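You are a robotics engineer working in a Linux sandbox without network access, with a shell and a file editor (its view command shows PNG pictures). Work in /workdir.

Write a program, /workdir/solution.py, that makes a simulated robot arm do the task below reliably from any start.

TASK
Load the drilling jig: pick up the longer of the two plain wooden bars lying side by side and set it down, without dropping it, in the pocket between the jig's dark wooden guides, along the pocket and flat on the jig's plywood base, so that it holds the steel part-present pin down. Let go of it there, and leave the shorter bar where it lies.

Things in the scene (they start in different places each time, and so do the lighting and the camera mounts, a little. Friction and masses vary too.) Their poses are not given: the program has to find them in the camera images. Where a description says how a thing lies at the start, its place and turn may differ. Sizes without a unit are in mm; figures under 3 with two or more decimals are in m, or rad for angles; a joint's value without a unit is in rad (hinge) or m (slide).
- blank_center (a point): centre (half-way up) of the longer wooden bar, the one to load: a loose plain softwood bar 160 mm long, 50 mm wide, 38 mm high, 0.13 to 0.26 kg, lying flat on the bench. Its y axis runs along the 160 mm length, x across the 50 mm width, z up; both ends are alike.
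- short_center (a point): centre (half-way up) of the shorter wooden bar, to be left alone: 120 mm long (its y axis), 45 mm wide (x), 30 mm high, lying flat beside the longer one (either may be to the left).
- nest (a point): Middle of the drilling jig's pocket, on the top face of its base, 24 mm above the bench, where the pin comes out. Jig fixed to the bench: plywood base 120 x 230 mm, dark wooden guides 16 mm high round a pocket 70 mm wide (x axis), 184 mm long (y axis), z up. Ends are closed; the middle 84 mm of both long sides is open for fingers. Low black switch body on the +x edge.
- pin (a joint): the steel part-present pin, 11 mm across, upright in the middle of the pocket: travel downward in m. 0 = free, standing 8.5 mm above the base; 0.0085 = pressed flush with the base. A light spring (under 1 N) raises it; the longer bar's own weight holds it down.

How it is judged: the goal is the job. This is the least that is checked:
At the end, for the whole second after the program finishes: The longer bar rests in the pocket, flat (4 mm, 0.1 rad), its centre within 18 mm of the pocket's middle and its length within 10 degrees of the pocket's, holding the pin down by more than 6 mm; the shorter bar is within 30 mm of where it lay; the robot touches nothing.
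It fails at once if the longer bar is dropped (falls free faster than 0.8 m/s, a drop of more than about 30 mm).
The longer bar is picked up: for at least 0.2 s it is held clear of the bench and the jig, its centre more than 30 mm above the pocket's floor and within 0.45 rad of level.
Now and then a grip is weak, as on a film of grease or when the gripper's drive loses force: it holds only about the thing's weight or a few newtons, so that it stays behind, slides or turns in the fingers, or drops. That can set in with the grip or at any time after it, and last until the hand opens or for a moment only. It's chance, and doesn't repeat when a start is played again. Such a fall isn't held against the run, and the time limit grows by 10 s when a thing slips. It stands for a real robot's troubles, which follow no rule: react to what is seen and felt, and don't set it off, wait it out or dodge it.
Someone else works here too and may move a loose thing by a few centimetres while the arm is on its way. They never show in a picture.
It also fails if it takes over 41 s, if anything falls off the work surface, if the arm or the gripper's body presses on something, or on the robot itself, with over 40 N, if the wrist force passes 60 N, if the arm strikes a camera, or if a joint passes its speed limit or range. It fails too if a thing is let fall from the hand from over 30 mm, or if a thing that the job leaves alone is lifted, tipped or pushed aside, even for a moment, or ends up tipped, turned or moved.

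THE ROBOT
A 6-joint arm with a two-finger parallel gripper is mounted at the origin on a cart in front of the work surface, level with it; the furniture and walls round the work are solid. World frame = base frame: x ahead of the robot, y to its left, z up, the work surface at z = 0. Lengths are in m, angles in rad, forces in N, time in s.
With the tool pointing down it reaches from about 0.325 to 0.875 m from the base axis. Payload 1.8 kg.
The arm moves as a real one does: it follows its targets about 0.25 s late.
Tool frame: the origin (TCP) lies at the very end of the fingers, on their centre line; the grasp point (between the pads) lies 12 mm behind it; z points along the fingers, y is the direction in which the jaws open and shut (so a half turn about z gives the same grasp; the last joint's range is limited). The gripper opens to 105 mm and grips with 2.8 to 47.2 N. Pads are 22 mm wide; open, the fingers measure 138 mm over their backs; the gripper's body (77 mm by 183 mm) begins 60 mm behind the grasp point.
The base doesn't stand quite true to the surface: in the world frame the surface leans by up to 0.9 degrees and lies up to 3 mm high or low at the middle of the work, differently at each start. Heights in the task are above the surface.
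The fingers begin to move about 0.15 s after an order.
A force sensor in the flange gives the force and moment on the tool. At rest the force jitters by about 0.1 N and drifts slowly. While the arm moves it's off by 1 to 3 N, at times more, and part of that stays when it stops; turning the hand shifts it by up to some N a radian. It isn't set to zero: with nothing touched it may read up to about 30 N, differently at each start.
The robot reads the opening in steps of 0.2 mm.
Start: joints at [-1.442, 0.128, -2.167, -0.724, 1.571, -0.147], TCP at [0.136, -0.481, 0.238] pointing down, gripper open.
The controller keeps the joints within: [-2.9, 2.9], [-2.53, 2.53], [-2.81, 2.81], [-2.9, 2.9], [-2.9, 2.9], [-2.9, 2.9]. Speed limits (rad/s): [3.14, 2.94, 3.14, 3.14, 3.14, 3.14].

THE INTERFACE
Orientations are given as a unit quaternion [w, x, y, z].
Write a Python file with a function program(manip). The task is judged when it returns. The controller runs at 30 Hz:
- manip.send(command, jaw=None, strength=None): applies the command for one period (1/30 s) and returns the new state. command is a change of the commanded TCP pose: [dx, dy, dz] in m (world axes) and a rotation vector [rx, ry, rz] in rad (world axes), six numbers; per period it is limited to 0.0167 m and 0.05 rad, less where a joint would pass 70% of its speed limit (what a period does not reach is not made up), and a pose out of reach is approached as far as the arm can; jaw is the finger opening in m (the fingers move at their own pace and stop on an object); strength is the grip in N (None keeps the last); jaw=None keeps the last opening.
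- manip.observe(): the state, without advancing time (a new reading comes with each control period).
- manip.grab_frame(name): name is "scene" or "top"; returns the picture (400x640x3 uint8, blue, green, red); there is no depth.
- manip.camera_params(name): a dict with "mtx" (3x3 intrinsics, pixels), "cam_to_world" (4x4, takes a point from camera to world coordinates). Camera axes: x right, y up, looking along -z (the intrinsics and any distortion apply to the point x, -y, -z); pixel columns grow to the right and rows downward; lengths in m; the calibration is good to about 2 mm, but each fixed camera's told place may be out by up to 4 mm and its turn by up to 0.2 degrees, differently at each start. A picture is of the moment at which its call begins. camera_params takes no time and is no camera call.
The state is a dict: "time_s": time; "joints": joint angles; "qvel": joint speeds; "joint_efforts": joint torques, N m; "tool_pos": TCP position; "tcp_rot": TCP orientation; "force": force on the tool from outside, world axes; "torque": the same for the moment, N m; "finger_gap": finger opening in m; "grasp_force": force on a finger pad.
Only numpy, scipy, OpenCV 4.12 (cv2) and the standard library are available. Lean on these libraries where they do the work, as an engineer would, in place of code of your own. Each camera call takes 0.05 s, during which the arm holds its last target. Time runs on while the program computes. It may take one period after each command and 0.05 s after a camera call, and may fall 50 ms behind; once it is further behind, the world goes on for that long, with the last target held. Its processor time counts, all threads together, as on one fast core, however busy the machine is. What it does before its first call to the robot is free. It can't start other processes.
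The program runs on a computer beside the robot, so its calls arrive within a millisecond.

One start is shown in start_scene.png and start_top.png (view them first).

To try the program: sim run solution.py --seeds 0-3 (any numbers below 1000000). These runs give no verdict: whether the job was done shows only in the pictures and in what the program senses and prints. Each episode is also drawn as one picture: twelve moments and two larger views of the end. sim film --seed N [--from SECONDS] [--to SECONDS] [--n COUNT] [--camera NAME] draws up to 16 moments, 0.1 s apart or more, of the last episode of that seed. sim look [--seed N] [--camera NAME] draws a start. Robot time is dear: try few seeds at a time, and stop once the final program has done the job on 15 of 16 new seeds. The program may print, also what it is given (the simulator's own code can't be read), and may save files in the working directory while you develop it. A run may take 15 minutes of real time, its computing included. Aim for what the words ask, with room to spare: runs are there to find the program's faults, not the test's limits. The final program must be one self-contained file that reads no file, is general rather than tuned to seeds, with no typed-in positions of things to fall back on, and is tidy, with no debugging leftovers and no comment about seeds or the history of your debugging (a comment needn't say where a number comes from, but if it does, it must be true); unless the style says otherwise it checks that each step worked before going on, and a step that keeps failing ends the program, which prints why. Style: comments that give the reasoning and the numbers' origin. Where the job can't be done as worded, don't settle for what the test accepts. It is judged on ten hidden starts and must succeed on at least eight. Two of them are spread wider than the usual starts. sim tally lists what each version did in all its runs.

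View /workdir/start_scene.png

View /workdir/start_top.png

```bash
cd /workdir; ls -la; sim --help; sim run --help; sim look --help; sim film --help; python3 -V; nproc
```

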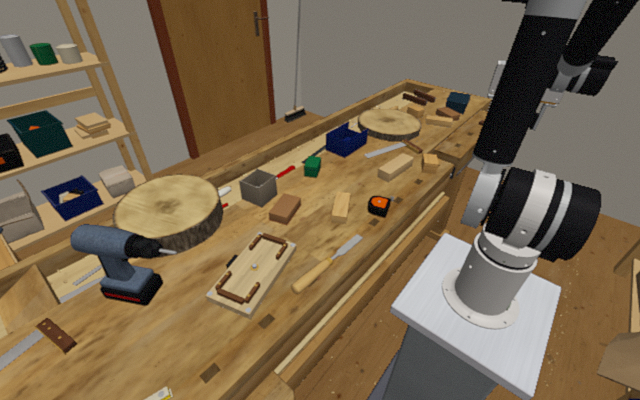

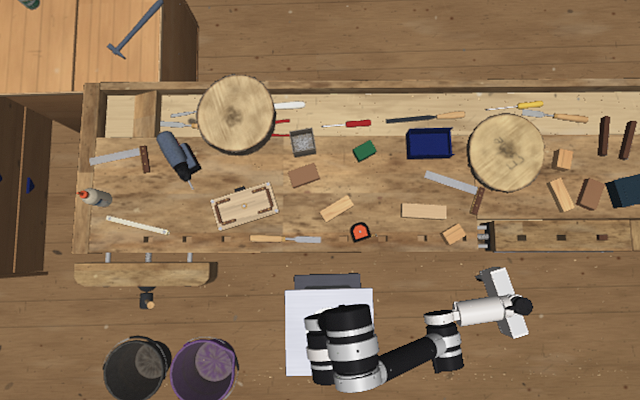

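```text
total 768
drwxr-xr-x  3 agent agent   4096 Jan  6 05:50 .
drwxr-xr-x 23 root  root    4096 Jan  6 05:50 ..
drwxr-xr-x  2 agent agent   4096 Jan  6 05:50 pics
-rw-r--r--  1 agent agent 434042 Jan  1  1970 start_scene.png
-rw-r--r--  1 agent agent 339493 Jan  1  1970 start_top.png
usage: sim [-h] {run,look,film,tally} ...

positional arguments:
  {run,look,film,tally}

options:
  -h, --help            show this help message and exit
usage: sim run [-h] [--seeds SEEDS] [--film] program

positional arguments:
  program

options:
  -h, --help     show this help message and exit
  --seeds SEEDS
  --film
usage: sim look [-h] [--seed SEED] [--camera CAMERA]

options:
  -h, --help       show this help message and exit
  --seed SEED
  --camera CAMERA
usage: sim film [-h] [--seed SEED] [--from START] [--to STOP] [--n N]
                [--camera CAMERA]

options:
  -h, --help       show this help message and exit
  --seed SEED
  --from START
  --to STOP
  --n N
  --camera CAMERA
Python 3.13.15
4
```

```bash
cd /workdir; for s in 0 1 2 3 4 5; do sim look --seed $s --camera top; done; sim look --seed 0;  ls -la pics; sim tally
```

```text
picture: /workdir/pics/look_1.png
picture: /workdir/pics/look_2.png
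picture: /workdir/pics/look_3.png
picture: /workdir/pics/look_4.png
picture: /workdir/pics/look_5.png
picture: /workdir/pics/look_6.png
picture: /workdir/pics/look_7.png
total 2416
drwxr-xr-x 2 agent agent   4096 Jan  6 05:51 .
drwxr-xr-x 3 agent agent   4096 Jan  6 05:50 ..
-rw-r--r-- 1 agent agent 340381 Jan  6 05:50 look_1.png
-rw-r--r-- 1 agent agent 338903 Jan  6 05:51 look_2.png
-rw-r--r-- 1 agent agent 341874 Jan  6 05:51 look_3.png
-rw-r--r-- 1 agent agent 338269 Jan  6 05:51 look_4.png
-rw-r--r-- 1 agent agent 337552 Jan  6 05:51 look_5.png
-rw-r--r-- 1 agent agent 336545 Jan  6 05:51 look_6.png
-rw-r--r-- 1 agent agent 416399 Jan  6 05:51 look_7.png
no runs yet
```

```bash
cd /workdir; cat > m.py <<E
import cv2,numpy as np
ims=[cv2.resize(cv2.imread(f'pics/look_{i}.png')[100:280,170:490],None,fx=3,fy=3,interpolation=cv2.INTER_CUBIC) for i in range(1,7)]
cv2.imwrite('m.png',np.vstack([np.hstack(ims[i:i+2]) for i in (0,2,4)]))
E
python3 m.py
```

View /workdir/m.png

View /workdir/pics/look_7.png

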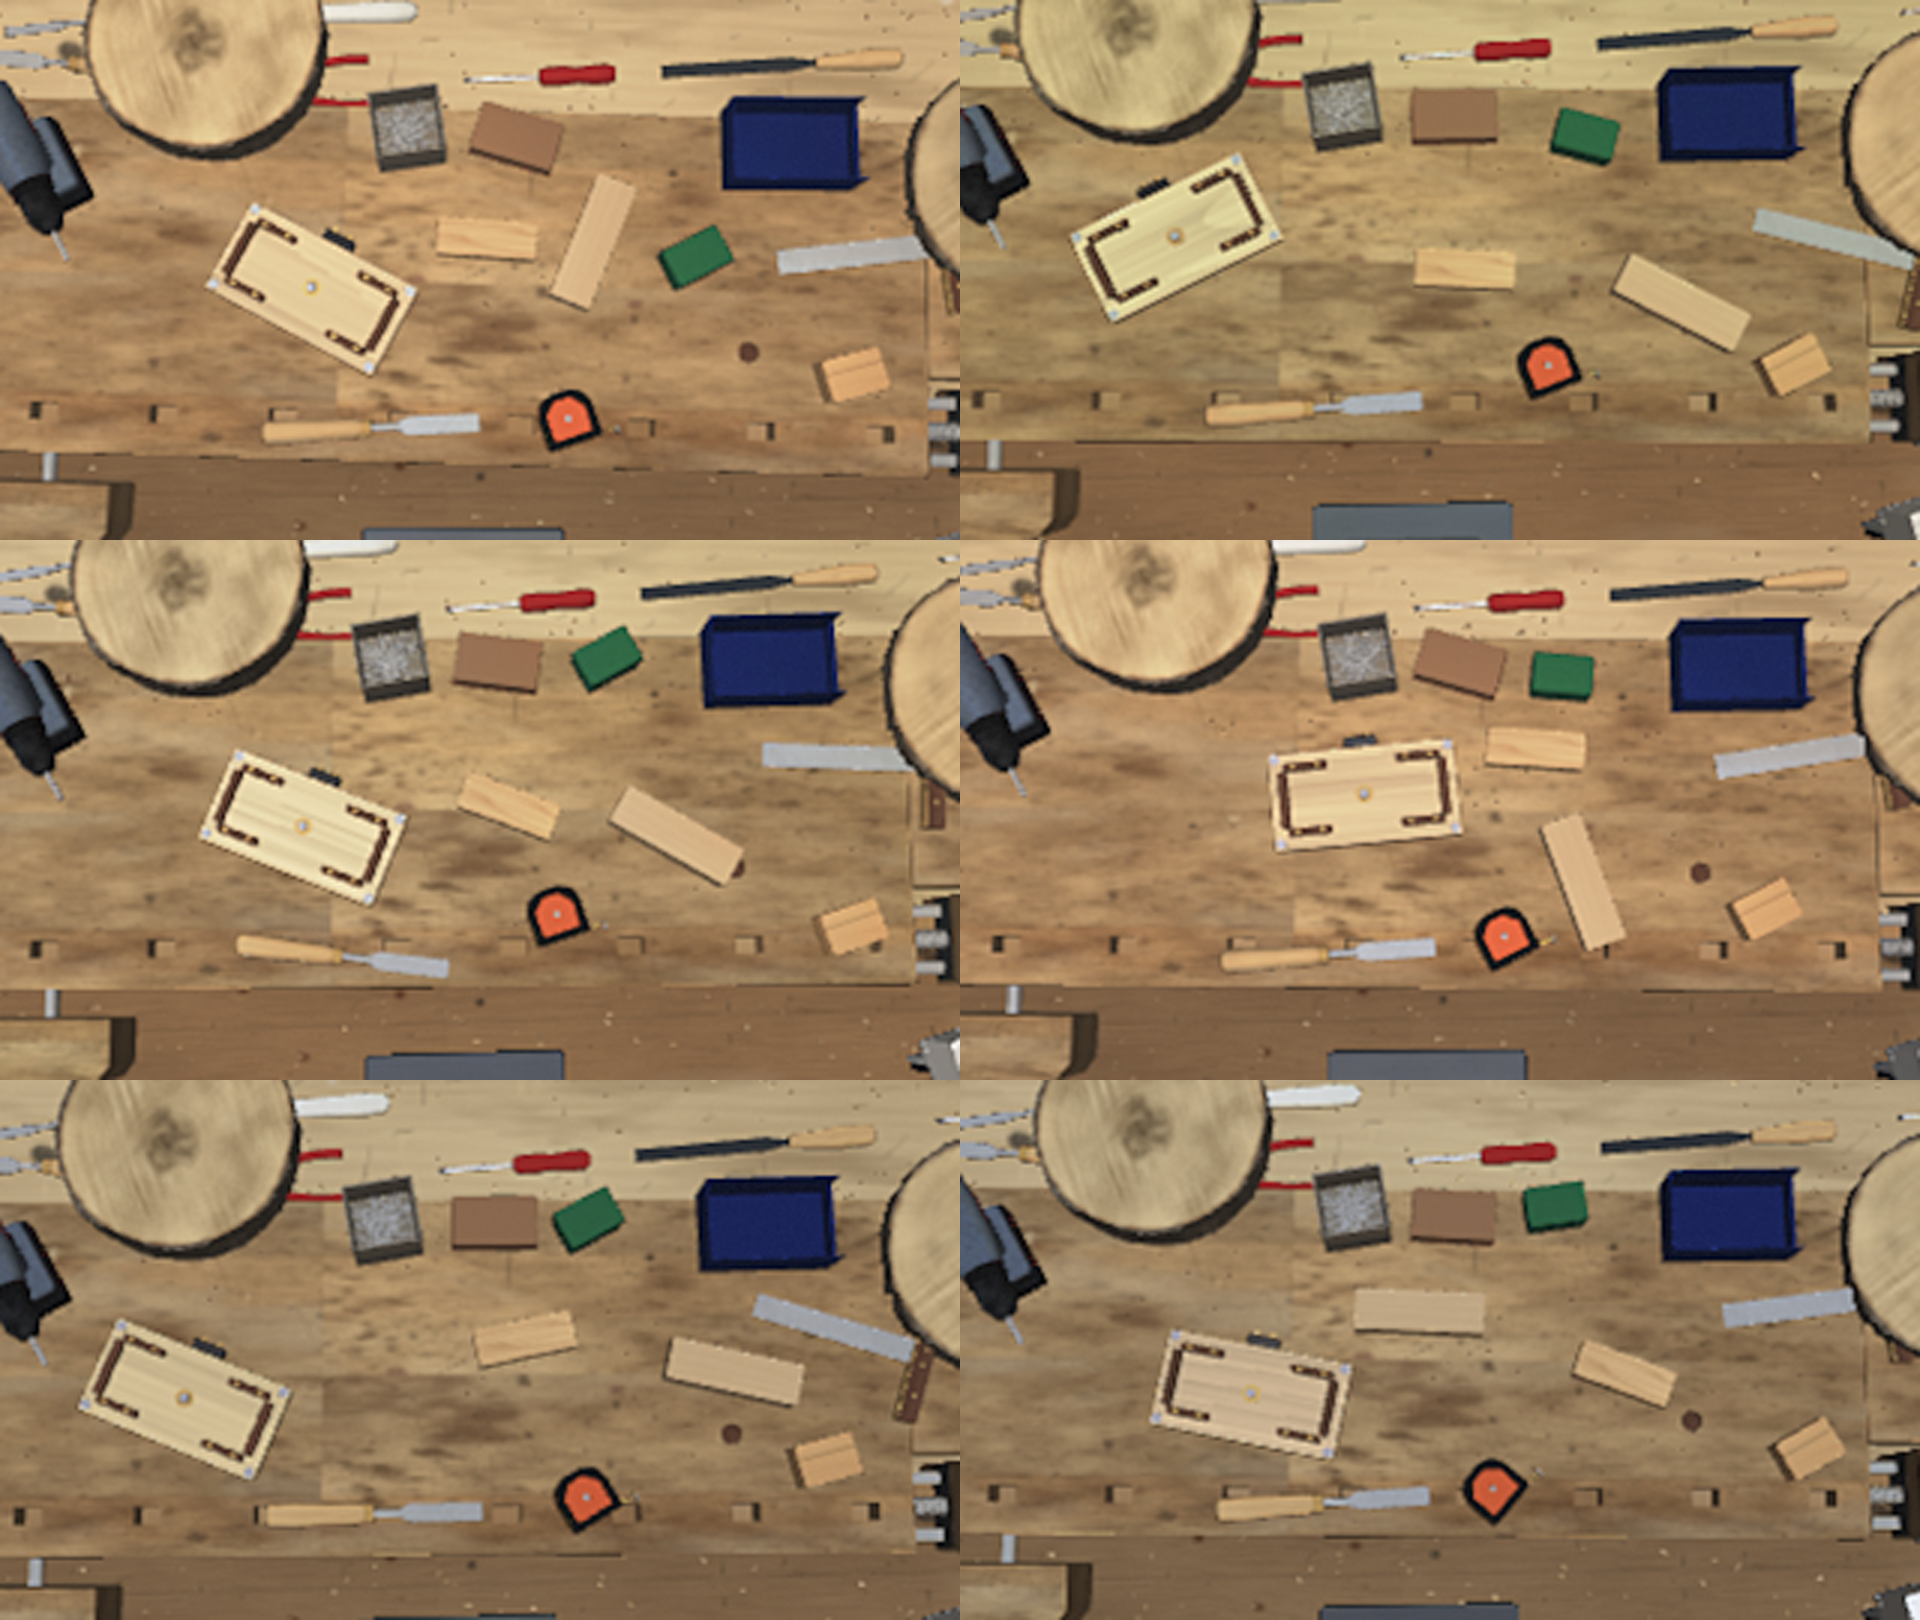

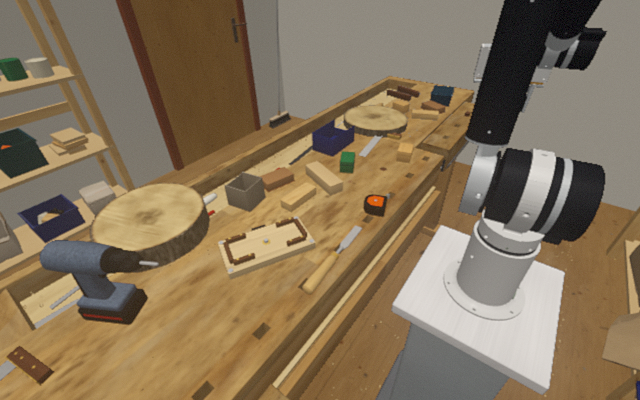

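```bash
cd /workdir; mkdir -p data; cat > cap.py <<E
import numpy as np, pickle, time
def program(manip):
    d={n:(manip.grab_frame(n),manip.camera_params(n)) for n in('top','scene')}
    d['top2']=manip.grab_frame('top')
    d['s']=manip.observe()
    pickle.dump(d,open('/workdir/data/c_%.6f.pkl'%d['top'][1]['cam_to_world'][0][3],'wb'))
    np.set_printoptions(precision=4,suppress=True)
    print(d['top'][1],d['scene'][1],d['s'])
E
time sim run cap.py --seeds 0-5; ls data
```

```text
seed 0: ran (1.45 s)
  peaks (forces smoothed over 0.04 s; joint_speed as a share of its limit): {'wrist_N': 0.01, 'joint_speed': 0.0}
  printed:
    {'mtx': array([[428.9278,   0.    , 319.9257],
           [  0.    , 428.9278, 195.1489],
           [  0.    ,   0.    ,   1.    ]]), 'cam_to_world': array([[ 0.0041,  0.9912, -0.1324,  0.2924],
           [-1.    ,  0.0032, -0.0068,  0.0149],
           [-0.0064,  0.1324,  0.9912,  1.5716],
           [ 0.    ,  0.    ,  0.    ,  1.    ]])} {'mtx': array([[314.1331,   0.    , 317.9905],
           [  0.    , 314.1331, 198.2249],
           [  0.    ,   0.    ,   1.    ]]), 'cam_to_world': array([[-0.8108,  0.3417, -0.4753,  0.0273],
           [-0.5848, -0.5081,  0.6324,  0.5758],
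           [-0.0254,  0.7906,  0.6117,  0.617 ],
           [ 0.    ,  0.    ,  0.    ,  1.    ]])} {'time_s': 0.15, 'joints': array([-1.4417,  0.1288, -2.1679, -0.7237,  1.5708, -0.1467]), 'qvel': array([ 0.0004, -0.0006, -0.0014,  0.0002,  0.0003, -0.0004]), 'joint_efforts': array([ -0.0077, -16.52  ,  12.7271,  -3.2808,  -0.016 ,  -0.0201]), 'tool_pos': array([ 0.1361, -0.4805,  0.2376]), 'tcp_rot': array([-0.0008,  0.7976, -0.6032, -0.0008]), 'force': array([ 2.6937,  5.1203, -8.4217]), 'torque': array([ 0.1889, -0.0208,  0.0414]), 'grasp_force': 0.0, 'finger_gap': 0.105378}
seed 1: ran (1.45 s)
  peaks (forces smoothed over 0.04 s; joint_speed as a share of its limit): {'wrist_N': 0.01, 'joint_speed': 0.0}
  printed:
    {'mtx': array([[428.9278,   0.    , 319.9257],
           [  0.    , 428.9278, 195.1489],
           [  0.    ,   0.    ,   1.    ]]), 'cam_to_world': array([[-0.0192,  0.9949, -0.0991,  0.3137],
           [-0.9998, -0.0186,  0.0074,  0.0179],
           [ 0.0055,  0.0992,  0.9951,  1.568 ],
           [ 0.    ,  0.    ,  0.    ,  1.    ]])} {'mtx': array([[314.1331,   0.    , 317.9905],
           [  0.    , 314.1331, 198.2249],
           [  0.    ,   0.    ,   1.    ]]), 'cam_to_world': array([[-0.7796,  0.3891, -0.4908,  0.0501],
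           [-0.6263, -0.4761,  0.6173,  0.5993],
           [ 0.0065,  0.7886,  0.6148,  0.6189],
           [ 0.    ,  0.    ,  0.    ,  1.    ]])} {'time_s': 0.15, 'joints': array([-1.4417,  0.1288, -2.1679, -0.7237,  1.5708, -0.1467]), 'qvel': array([-0.0005, -0.0007,  0.0005, -0.0009, -0.0007,  0.0006]), 'joint_efforts': array([  0.1778, -16.7191,  20.2288,  -3.2723,   0.0118,   0.0369]), 'tool_pos': array([ 0.1361, -0.4805,  0.2376]), 'tcp_rot': array([-0.0008,  0.7976, -0.6032, -0.0008]), 'force': array([ 0.8068, -4.9664, -2.1481]), 'torque': array([0.0056, 0.0013, 0.0064]), 'grasp_force': 0.0, 'finger_gap': 0.105378}
seed 2: ran (1.45 s)
  peaks (forces smoothed over 0.04 s; joint_speed as a share of its limit): {'wrist_N': 0.01, 'joint_speed': 0.0}
  printed:
    {'mtx': array([[428.9278,   0.    , 319.9257],
           [  0.    , 428.9278, 195.1489],
           [  0.    ,   0.    ,   1.    ]]), 'cam_to_world': array([[-0.0289,  0.9909, -0.1314,  0.2746],
           [-0.9994, -0.0308, -0.0125, -0.0066],
           [-0.0164,  0.131 ,  0.9912,  1.5913],
           [ 0.    ,  0.    ,  0.    ,  1.    ]])} {'mtx': array([[314.1331,   0.    , 317.9905],
           [  0.    , 314.1331, 198.2249],
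           [  0.    ,   0.    ,   1.    ]]), 'cam_to_world': array([[-0.7883,  0.3759, -0.4872,  0.0214],
           [-0.6153, -0.4895,  0.6178,  0.5726],
           [-0.0062,  0.7868,  0.6172,  0.6241],
           [ 0.    ,  0.    ,  0.    ,  1.    ]])} {'time_s': 0.15, 'joints': array([-1.4417,  0.1288, -2.1679, -0.7237,  1.5708, -0.1467]), 'qvel': array([-0.0007, -0.0004,  0.0004, -0.0001,  0.001 , -0.    ]), 'joint_efforts': array([ -0.1491, -26.6024,  12.7593,  -3.3109,  -0.0237,  -0.0417]), 'tool_pos': array([ 0.1361, -0.4805,  0.2376]), 'tcp_rot': array([-0.0008,  0.7976, -0.6032, -0.0008]), 'force': array([-0.3104, -1.7066, -7.1232]), 'torque': array([ 0.0351, -0.1073,  0.0152]), 'grasp_force': 0.0, 'finger_gap': 0.105378}
seed 3: ran (1.45 s)
  peaks (forces smoothed over 0.04 s; joint_speed as a share of its limit): {'wrist_N': 0.01, 'joint_speed': 0.0}
  printed:
    {'mtx': array([[428.9278,   0.    , 319.9257],
           [  0.    , 428.9278, 195.1489],
           [  0.    ,   0.    ,   1.    ]]), 'cam_to_world': array([[-0.0124,  0.9911, -0.1326,  0.2706],
           [-0.9999, -0.0135, -0.0071,  0.0026],
           [-0.0088,  0.1325,  0.9911,  1.5825],
           [ 0.    ,  0.    ,  0.    ,  1.    ]])} {'mtx': array([[314.1331,   0.    , 317.9905],
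           [  0.    , 314.1331, 198.2249],
           [  0.    ,   0.    ,   1.    ]]), 'cam_to_world': array([[-0.7765,  0.3848, -0.499 ,  0.0227],
           [-0.6301, -0.4687,  0.6191,  0.5876],
           [ 0.0043,  0.7951,  0.6064,  0.6175],
           [ 0.    ,  0.    ,  0.    ,  1.    ]])} {'time_s': 0.15, 'joints': array([-1.4417,  0.1288, -2.1679, -0.7237,  1.5708, -0.1467]), 'qvel': array([-0.0008,  0.0004,  0.0005, -0.0001,  0.0011, -0.0008]), 'joint_efforts': array([ -0.2947, -26.8363,  20.2252,  -3.321 ,  -0.0158,   0.0129]), 'tool_pos': array([ 0.1361, -0.4805,  0.2376]), 'tcp_rot': array([-0.0008,  0.7976, -0.6032, -0.0008]), 'force': array([2.4594, 0.0365, 0.2949]), 'torque': array([-0.007 , -0.0507,  0.0253]), 'grasp_force': 0.0, 'finger_gap': 0.105378}
seed 4: ran (1.45 s)
  peaks (forces smoothed over 0.04 s; joint_speed as a share of its limit): {'wrist_N': 0.01, 'joint_speed': 0.0}
  printed:
    {'mtx': array([[428.9278,   0.    , 319.9257],
           [  0.    , 428.9278, 195.1489],
           [  0.    ,   0.    ,   1.    ]]), 'cam_to_world': array([[-0.0309,  0.9915, -0.1265,  0.3095],
           [-0.9995, -0.0299,  0.0094,  0.0202],
           [ 0.0055,  0.1267,  0.9919,  1.5679],
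           [ 0.    ,  0.    ,  0.    ,  1.    ]])} {'mtx': array([[314.1331,   0.    , 317.9905],
           [  0.    , 314.1331, 198.2249],
           [  0.    ,   0.    ,   1.    ]]), 'cam_to_world': array([[-0.7916,  0.3881, -0.4719,  0.0438],
           [-0.6108, -0.4831,  0.6274,  0.604 ],
           [ 0.0155,  0.7849,  0.6195,  0.639 ],
           [ 0.    ,  0.    ,  0.    ,  1.    ]])} {'time_s': 0.15, 'joints': array([-1.4417,  0.1288, -2.1679, -0.7237,  1.5708, -0.1467]), 'qvel': array([0.0011, 0.0001, 0.001 , 0.0005, 0.0006, 0.0002]), 'joint_efforts': array([  0.1835, -26.9466,  12.6908,  -3.2617,   0.0062,   0.0146]), 'tool_pos': array([ 0.1361, -0.4805,  0.2376]), 'tcp_rot': array([-0.0008,  0.7976, -0.6032, -0.0008]), 'force': array([-5.9852, -0.6888, -1.5851]), 'torque': array([-0.026 ,  0.1696,  0.0566]), 'grasp_force': 0.0, 'finger_gap': 0.105378}
seed 5: ran (1.45 s)
  peaks (forces smoothed over 0.04 s; joint_speed as a share of its limit): {'wrist_N': 0.01, 'joint_speed': 0.0}
  printed:
    {'mtx': array([[428.9278,   0.    , 319.9257],
           [  0.    , 428.9278, 195.1489],
           [  0.    ,   0.    ,   1.    ]]), 'cam_to_world': array([[-0.0188,  0.99  , -0.14  ,  0.2689],
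           [-0.9998, -0.0203, -0.0093, -0.0046],
           [-0.012 ,  0.1398,  0.9901,  1.5933],
           [ 0.    ,  0.    ,  0.    ,  1.    ]])} {'mtx': array([[314.1331,   0.    , 317.9905],
           [  0.    , 314.1331, 198.2249],
           [  0.    ,   0.    ,   1.    ]]), 'cam_to_world': array([[-0.7811,  0.3567, -0.5125,  0.0313],
           [-0.6242, -0.4688,  0.625 ,  0.5998],
           [-0.0173,  0.8081,  0.5888,  0.6197],
           [ 0.    ,  0.    ,  0.    ,  1.    ]])} {'time_s': 0.15, 'joints': array([-1.4417,  0.1288, -2.1679, -0.7237,  1.5708, -0.1467]), 'qvel': array([ 0.0001, -0.0006,  0.0003,  0.0013,  0.0015, -0.0006]), 'joint_efforts': array([ -0.0979, -26.4865,  20.3753,  -3.3115,  -0.027 ,   0.0045]), 'tool_pos': array([ 0.1361, -0.4805,  0.2376]), 'tcp_rot': array([-0.0008,  0.7976, -0.6032, -0.0008]), 'force': array([ 0.796 , -6.0614, -1.0256]), 'torque': array([-0.4047, -0.0426, -0.1887]), 'grasp_force': 0.0, 'finger_gap': 0.105378}
6 run
c_0.268932.pkl
c_0.270645.pkl
c_0.274568.pkl
c_0.292410.pkl
c_0.309517.pkl
c_0.313715.pkl

real	0m15.530s
user	0m0.035s
sys	0m0.012s
```

```bash
cd /workdir; cat > v.py <<E
import cv2,numpy as np,pickle,glob
def rect(im,cp,z,res=.001):
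    K=cp['mtx'];T=np.linalg.inv(cp['cam_to_world'])
    X,Y=np.meshgrid(np.arange(.85,.3,-res),np.arange(.5,-.45,-res),indexing='ij')
    P=np.stack([X,Y,X*0+z],-1)@T[:3,:3].T+T[:3,3]
    u=K[0,2]+K[0,0]*P[...,0]/-P[...,2];v=K[1,2]+K[1,1]*P[...,1]/P[...,2]
    return cv2.remap(im,u.astype('f'),v.astype('f'),cv2.INTER_CUBIC)
rows=[]
for f in sorted(glob.glob('data/c_*'))[:3]:
    d=pickle.load(open(f,'rb'))
    print(np.std(d['top'][0].astype(float)-d['top2']))
    rows.append(np.hstack([rect(*d[n],.038) for n in('top','scene')]))
cv2.imwrite('m.png',np.vstack(rows))
E
python3 v.py; for s in $(seq 6 29); do sim look --seed $s --camera top >/dev/null; done; ls pics; cat > m.py <<E
import cv2,numpy as np
ims=[cv2.resize(cv2.imread(f'pics/look_{i}.png')[110:270,180:490],None,fx=1.6,fy=1.6,interpolation=cv2.INTER_CUBIC) for i in range(8,32)]
cv2.imwrite('m2.png',np.vstack([np.hstack(ims[i:i+4]) for i in range(0,24,4)]))
E
python3 m.py
```

View /workdir/m.png

View /workdir/m2.png

```text
0.9678560530759952
0.9508215743411794
0.9617869258056955
look_1.png
look_10.png
look_11.png
look_12.png
look_13.png
look_14.png
look_15.png
look_16.png
look_17.png
look_18.png
look_19.png
look_2.png
look_20.png
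look_21.png
look_22.png
look_23.png
look_24.png
look_25.png
look_26.png
look_27.png
look_28.png
look_29.png
look_3.png
look_30.png
look_31.png
look_4.png
look_5.png
look_6.png
look_7.png
look_8.png
look_9.png
```

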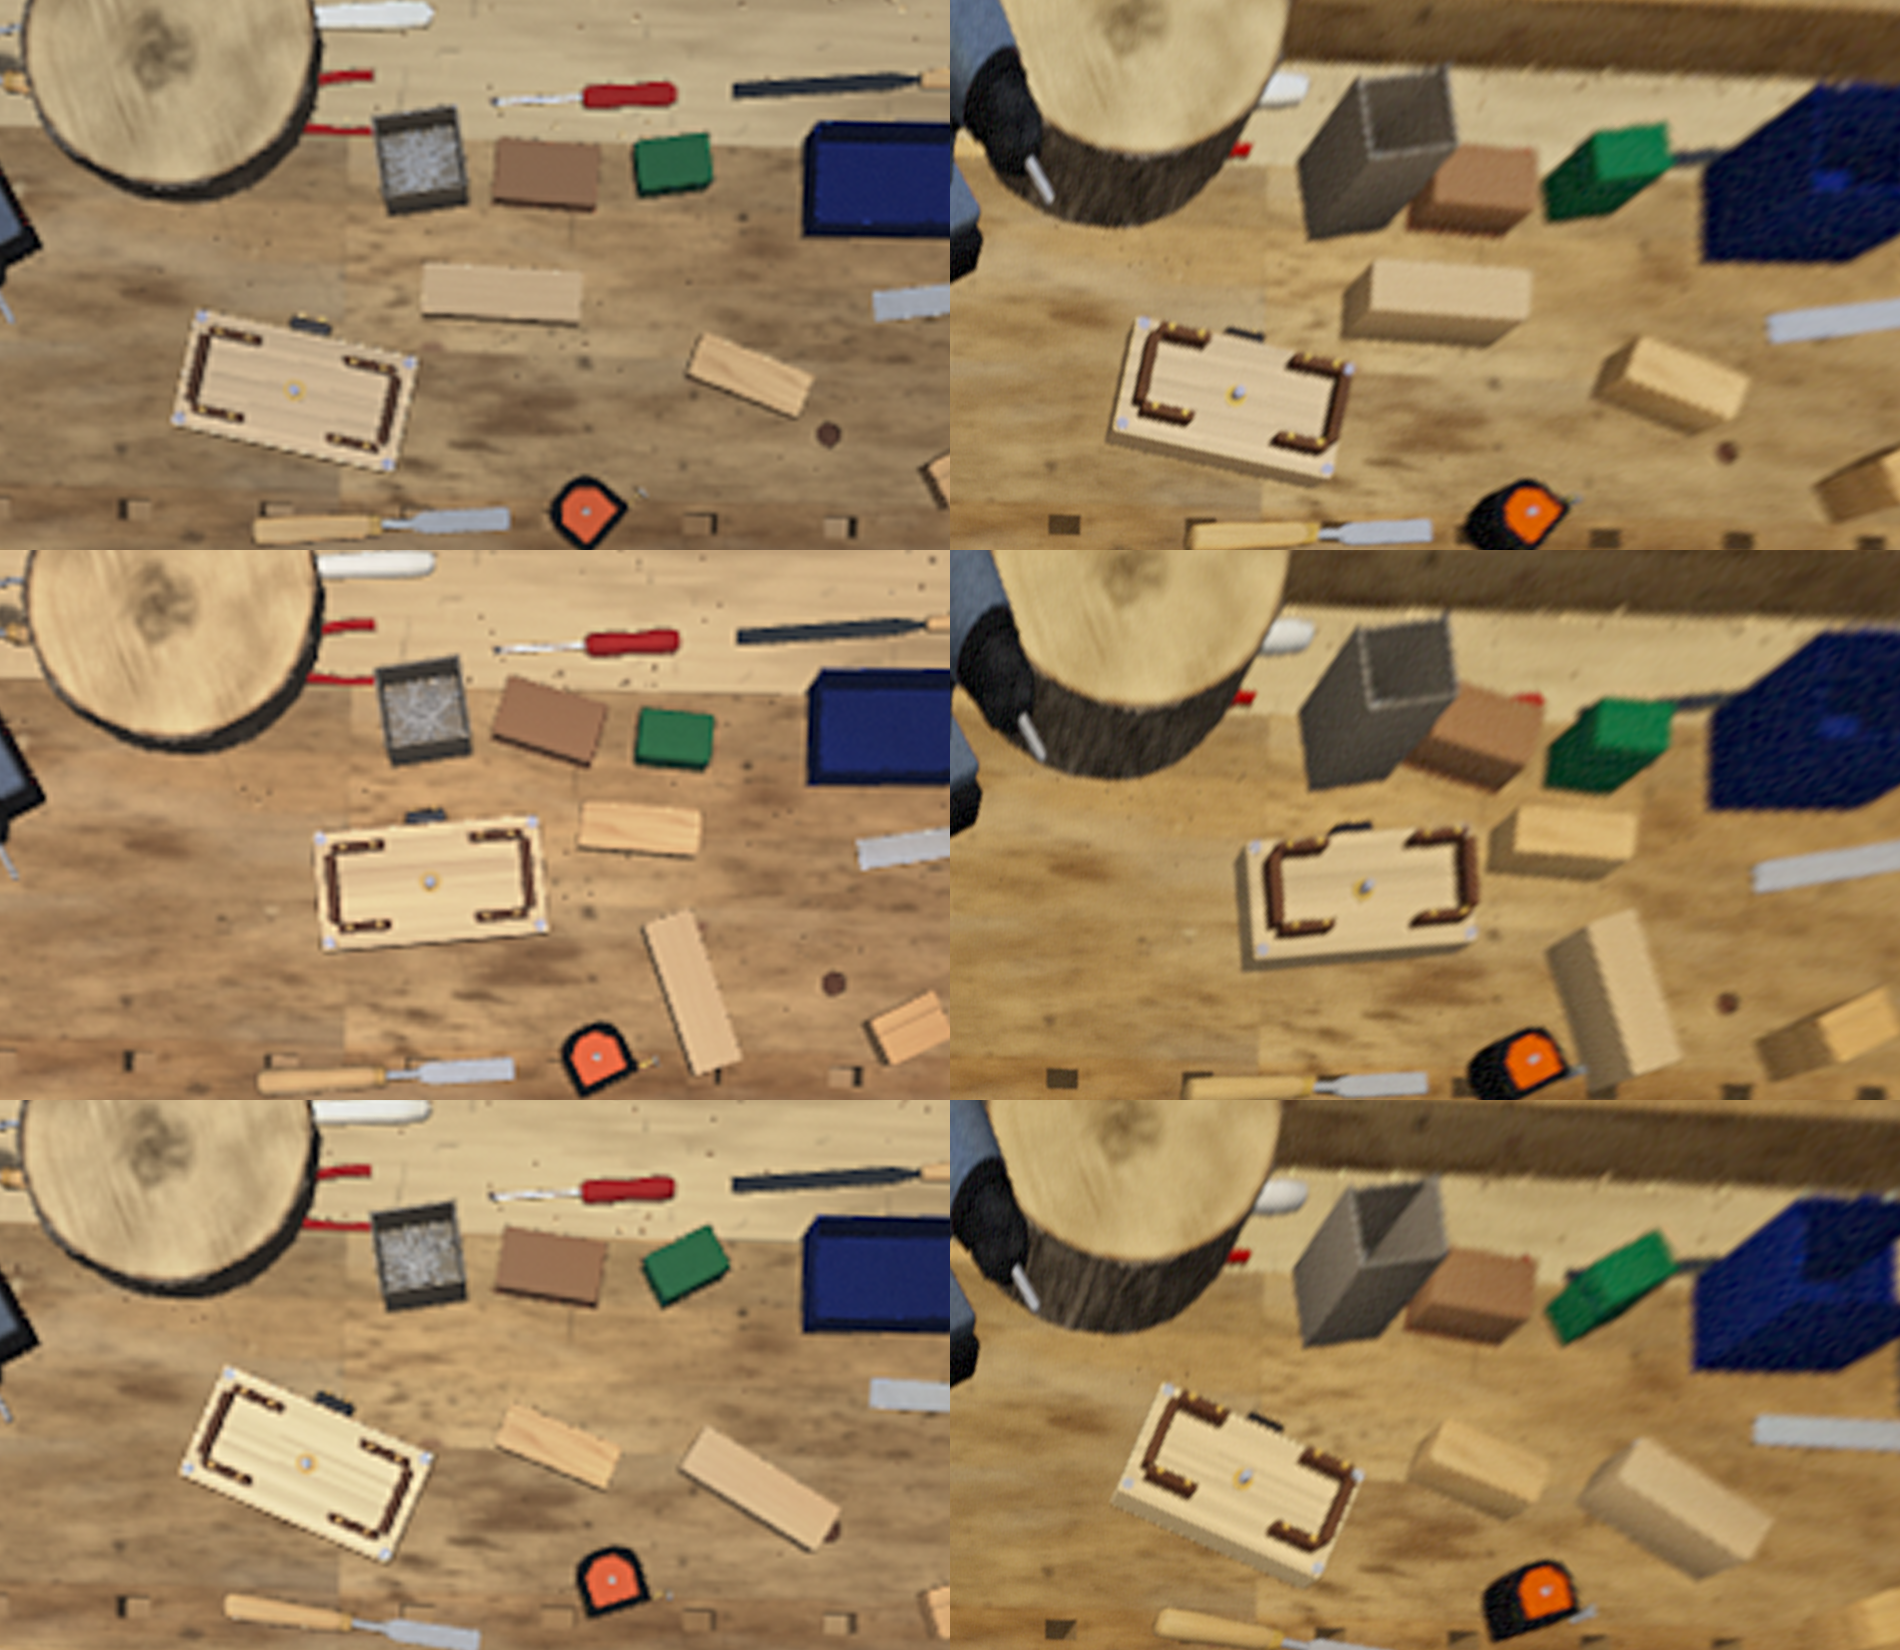

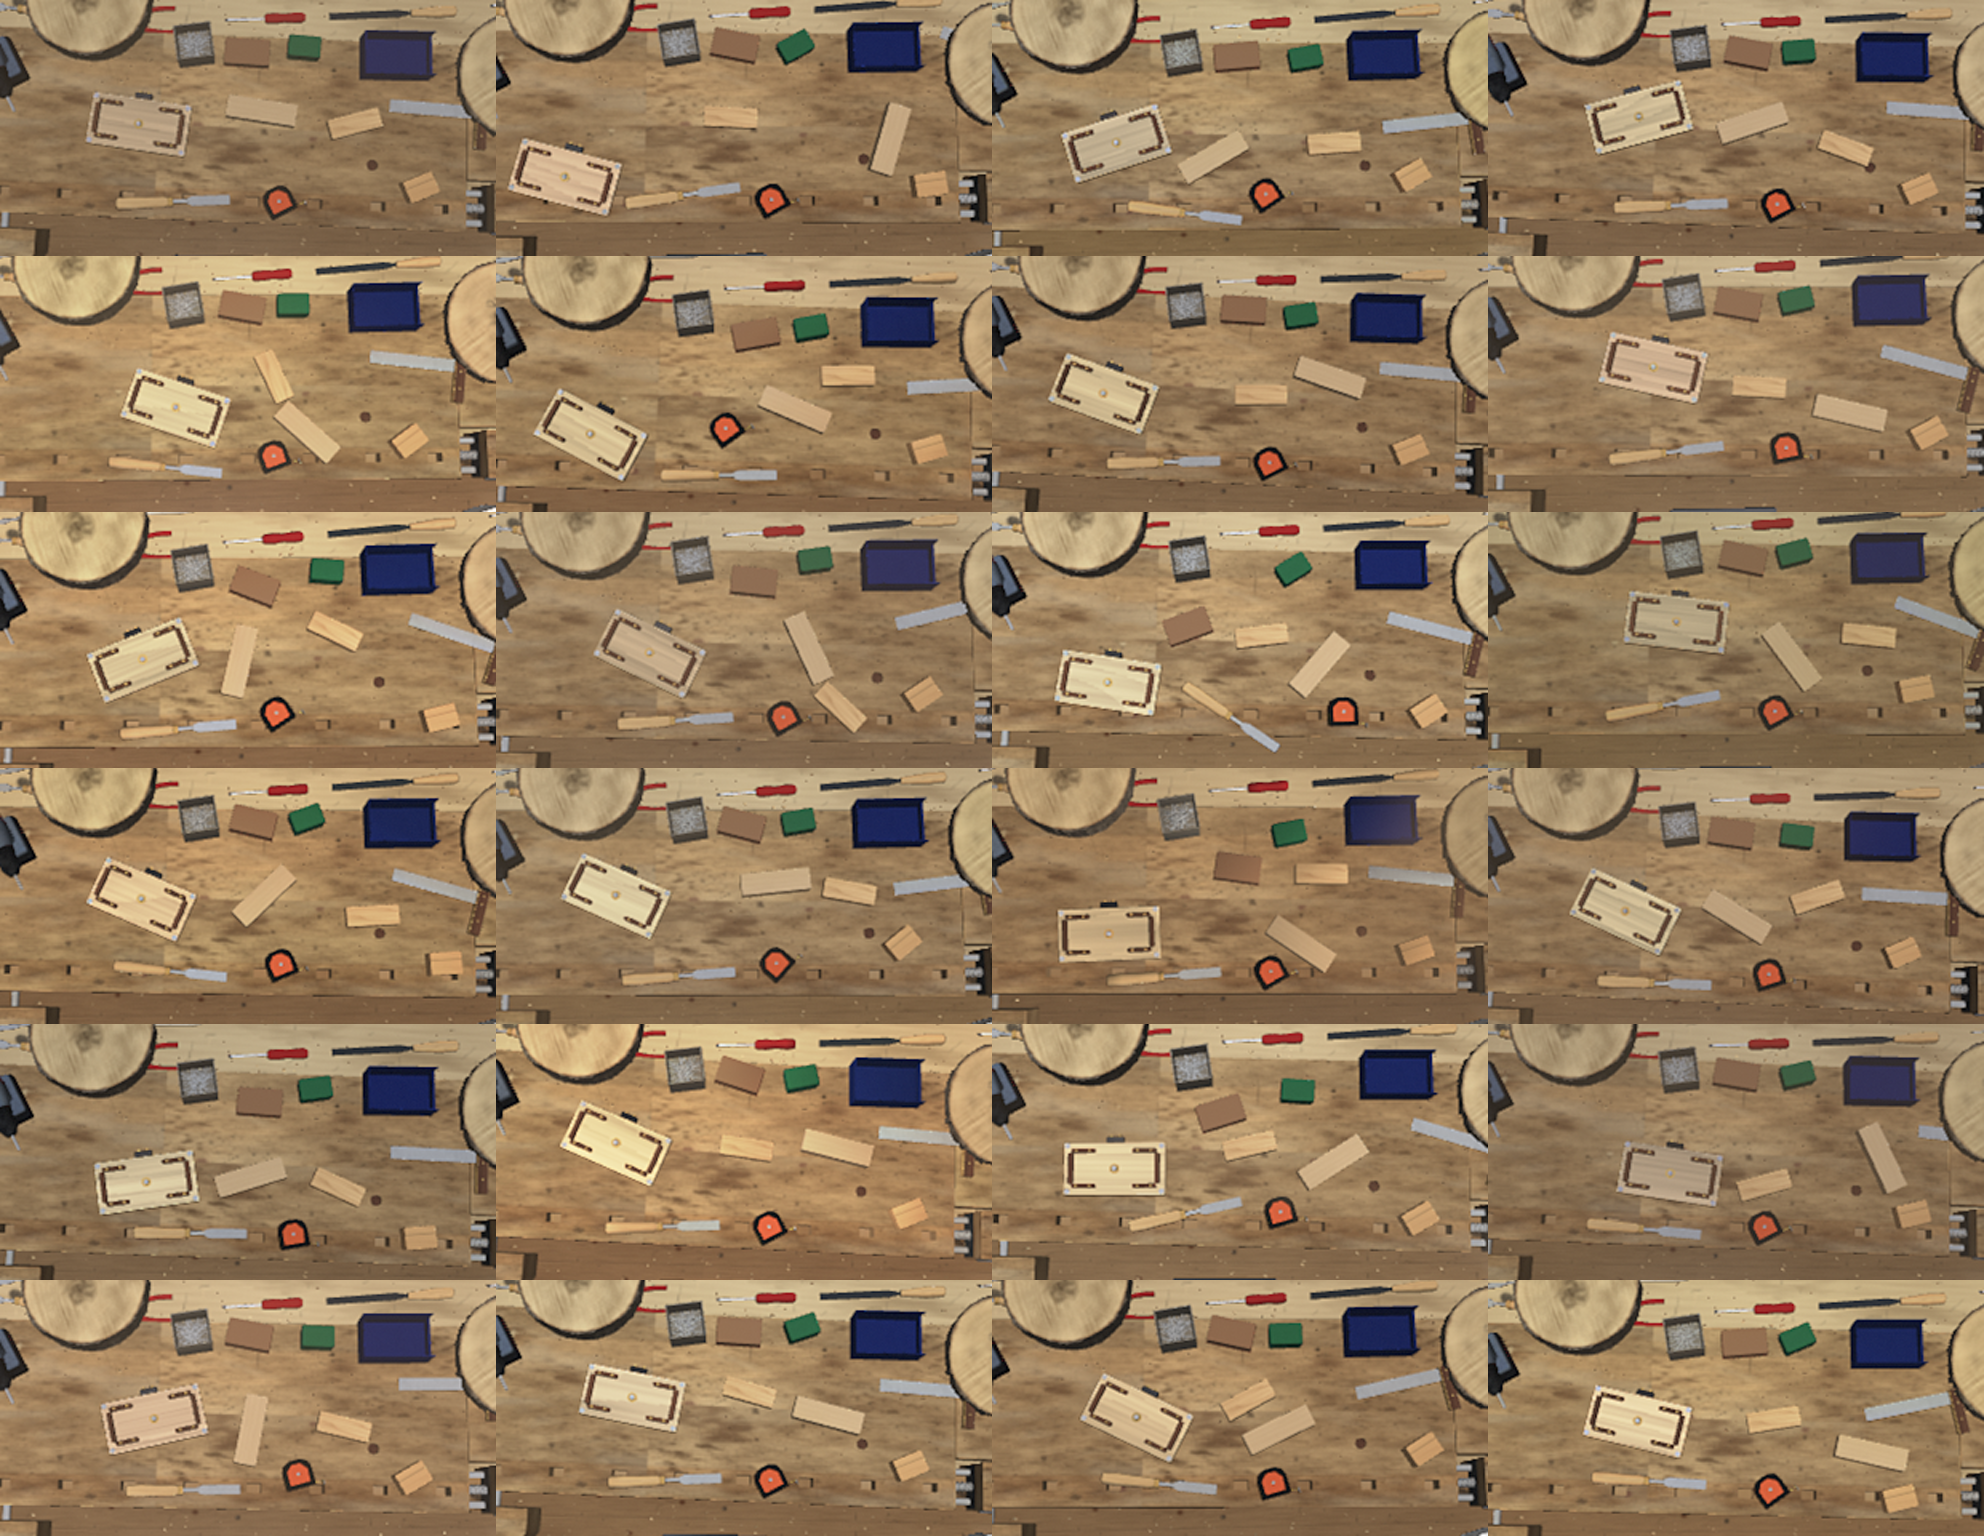

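```bash
cd /workdir; cat > j.py <<E
import cv2,numpy as np,pickle,glob
from scipy.optimize import minimize
def samp(im,cp,P):
    K=cp['mtx'];T=np.linalg.inv(cp['cam_to_world'])
    P=P@T[:3,:3].T+T[:3,3]
    u=K[0,2]+K[0,0]*P[...,0]/-P[...,2];v=K[1,2]+K[1,1]*P[...,1]/P[...,2]
    return cv2.remap(im,u.astype('f'),v.astype('f'),cv2.INTER_CUBIC)
X,Y=np.meshgrid(np.arange(.09,-.0901,-.0005),np.arange(.13,-.1301,-.0005),indexing='ij')
def view(im,cp,p,z,s=1):
    c,n=np.cos(p[2]),np.sin(p[2]);x=X[::s,::s];y=Y[::s,::s]
    return samp(im,cp,np.stack([p[0]+c*x-n*y,p[1]+n*x+c*y,x*0+z],-1))
ax,ay=abs(X),abs(Y)
g=((ax>.035)&(ax<.045)&(ay>.042)&(ay<.095))|((ax<.04)&(ay>.092)&(ay<.102))
t=cv2.GaussianBlur(np.where(g,-2.,np.where((ax<.06)&(ay<.115),1,0)),(0,0),3)[::4,::4]
init={'0.268932':(.46,.205,-.23),'0.270645':(.518,.07,.06),'0.274568':(.487,.195,-.42)}
acc=[];sc=[]
for k,p in init.items():
    d=pickle.load(open(f'data/c_{k}.pkl','rb'))
    for n,L in(('top',acc),('scene',sc)):
        r=minimize(lambda q:-np.corrcoef(view(*d[n],q,.036,4)[...,1].ravel(),t.ravel())[0,1],p,method='Nelder-Mead',options=dict(initial_simplex=np.array(p)+np.vstack([np.zeros(3),np.diag([.005,.005,.05])])))
        print(r.x,r.fun);L.append(view(*d[n],r.x,.04))
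cv2.imwrite('m.png',np.vstack([np.hstack(acc),np.hstack(sc)]))
A=np.mean(acc,0)[...,2]
print([(round(x*1000),int(v)) for x,v in zip(X[::4,0],A[::4,110:160].mean(1))])
print([(round(x*1000),int(v)) for x,v in zip(Y[0,::4],A[150:210,::4].mean(0))])
E
python3 j.py; python3 -c "import scipy;print(scipy.__version__)"
```

View /workdir/m.png

```text
[ 0.46077751  0.20658657 -0.21855179] -0.8714068718834509
[ 0.45903671  0.20995094 -0.21836837] -0.7684052631360934
[0.5192598  0.07005415 0.08527379] -0.8690807921579874
[0.51628587 0.0807029  0.08473233] -0.7442130413595991
[ 0.48757135  0.19439718 -0.40850131] -0.8730419257711595
[ 0.47585475  0.20243773 -0.41817261] -0.7861566148587611
[(90, 175), (88, 175), (86, 174), (84, 173), (82, 172), (80, 168), (78, 165), (76, 164), (74, 167), (72, 171), (70, 173), (68, 174), (66, 171), (64, 165), (62, 161), (60, 169), (58, 189), (56, 213), (54, 228), (52, 230), (50, 225), (48, 218), (46, 186), (44, 137), (42, 106), (40, 95), (38, 93), (36, 114), (34, 160), (32, 207), (30, 231), (28, 229), (26, 222), (24, 219), (22, 216), (20, 214), (18, 212), (16, 212), (14, 213), (12, 215), (10, 216), (8, 217), (6, 218), (4, 216), (2, 214), (0, 213), (-2, 213), (-4, 216), (-6, 219), (-8, 220), (-10, 219), (-12, 218), (-14, 217), (-16, 218), (-18, 221), (-20, 223), (-22, 224), (-24, 222), (-26, 222), (-28, 224), (-30, 227), (-32, 217), (-34, 183), (-36, 132), (-38, 104), (-40, 98), (-42, 106), (-44, 135), (-46, 181), (-48, 221), (-50, 238), (-52, 232), (-54, 225), (-56, 222), (-58, 209), (-60, 176), (-62, 138), (-64, 132), (-66, 151), (-68, 161), (-70, 160), (-72, 159), (-74, 159), (-76, 159), (-78, 158), (-80, 157), (-82, 156), (-84, 157), (-86, 158), (-88, 158), (-90, 157)]
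[(130, 157), (128, 157), (126, 157), (124, 157), (122, 157), (120, 157), (118, 152), (116, 147), (114, 164), (112, 197), (110, 222), (108, 225), (106, 201), (104, 156), (102, 110), (100, 86), (98, 82), (96, 73), (94, 72), (92, 116), (90, 180), (88, 216), (86, 224), (84, 222), (82, 218), (80, 216), (78, 216), (76, 216), (74, 216), (72, 216), (70, 216), (68, 216), (66, 216), (64, 216), (62, 216), (60, 216), (58, 216), (56, 216), (54, 216), (52, 216), (50, 216), (48, 216), (46, 217), (44, 217), (42, 217), (40, 217), (38, 217), (36, 217), (34, 217), (32, 217), (30, 217), (28, 216), (26, 216), (24, 216), (22, 216), (20, 216), (18, 216), (16, 216), (14, 216), (12, 216), (10, 217), (8, 216), (6, 211), (4, 206), (2, 201), (0, 197), (-2, 196), (-4, 200), (-6, 207), (-8, 213), (-10, 216), (-12, 217), (-14, 217), (-16, 217), (-18, 217), (-20, 217), (-22, 217), (-24, 217), (-26, 217), (-28, 217), (-30, 217), (-32, 217), (-34, 217), (-36, 216), (-38, 216), (-40, 216), (-42, 216), (-44, 216), (-46, 216), (-48, 216), (-50, 216), (-52, 216), (-54, 216), (-56, 216), (-58, 216), (-60, 216), (-62, 217), (-64, 217), (-66, 217), (-68, 217), (-70, 217), (-72, 217), (-74, 217), (-76, 217), (-78, 217), (-80, 217), (-82, 217), (-84, 221), (-86, 227), (-88, 220), (-90, 194), (-92, 147), (-94, 102), (-96, 82), (-98, 80), (-100, 77), (-102, 102), (-104, 159), (-106, 208), (-108, 228), (-110, 230), (-112, 213), (-114, 183), (-116, 159), (-118, 154), (-120, 164), (-122, 172), (-124, 172), (-126, 171), (-128, 171), (-130, 172)]
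1.16.1
```

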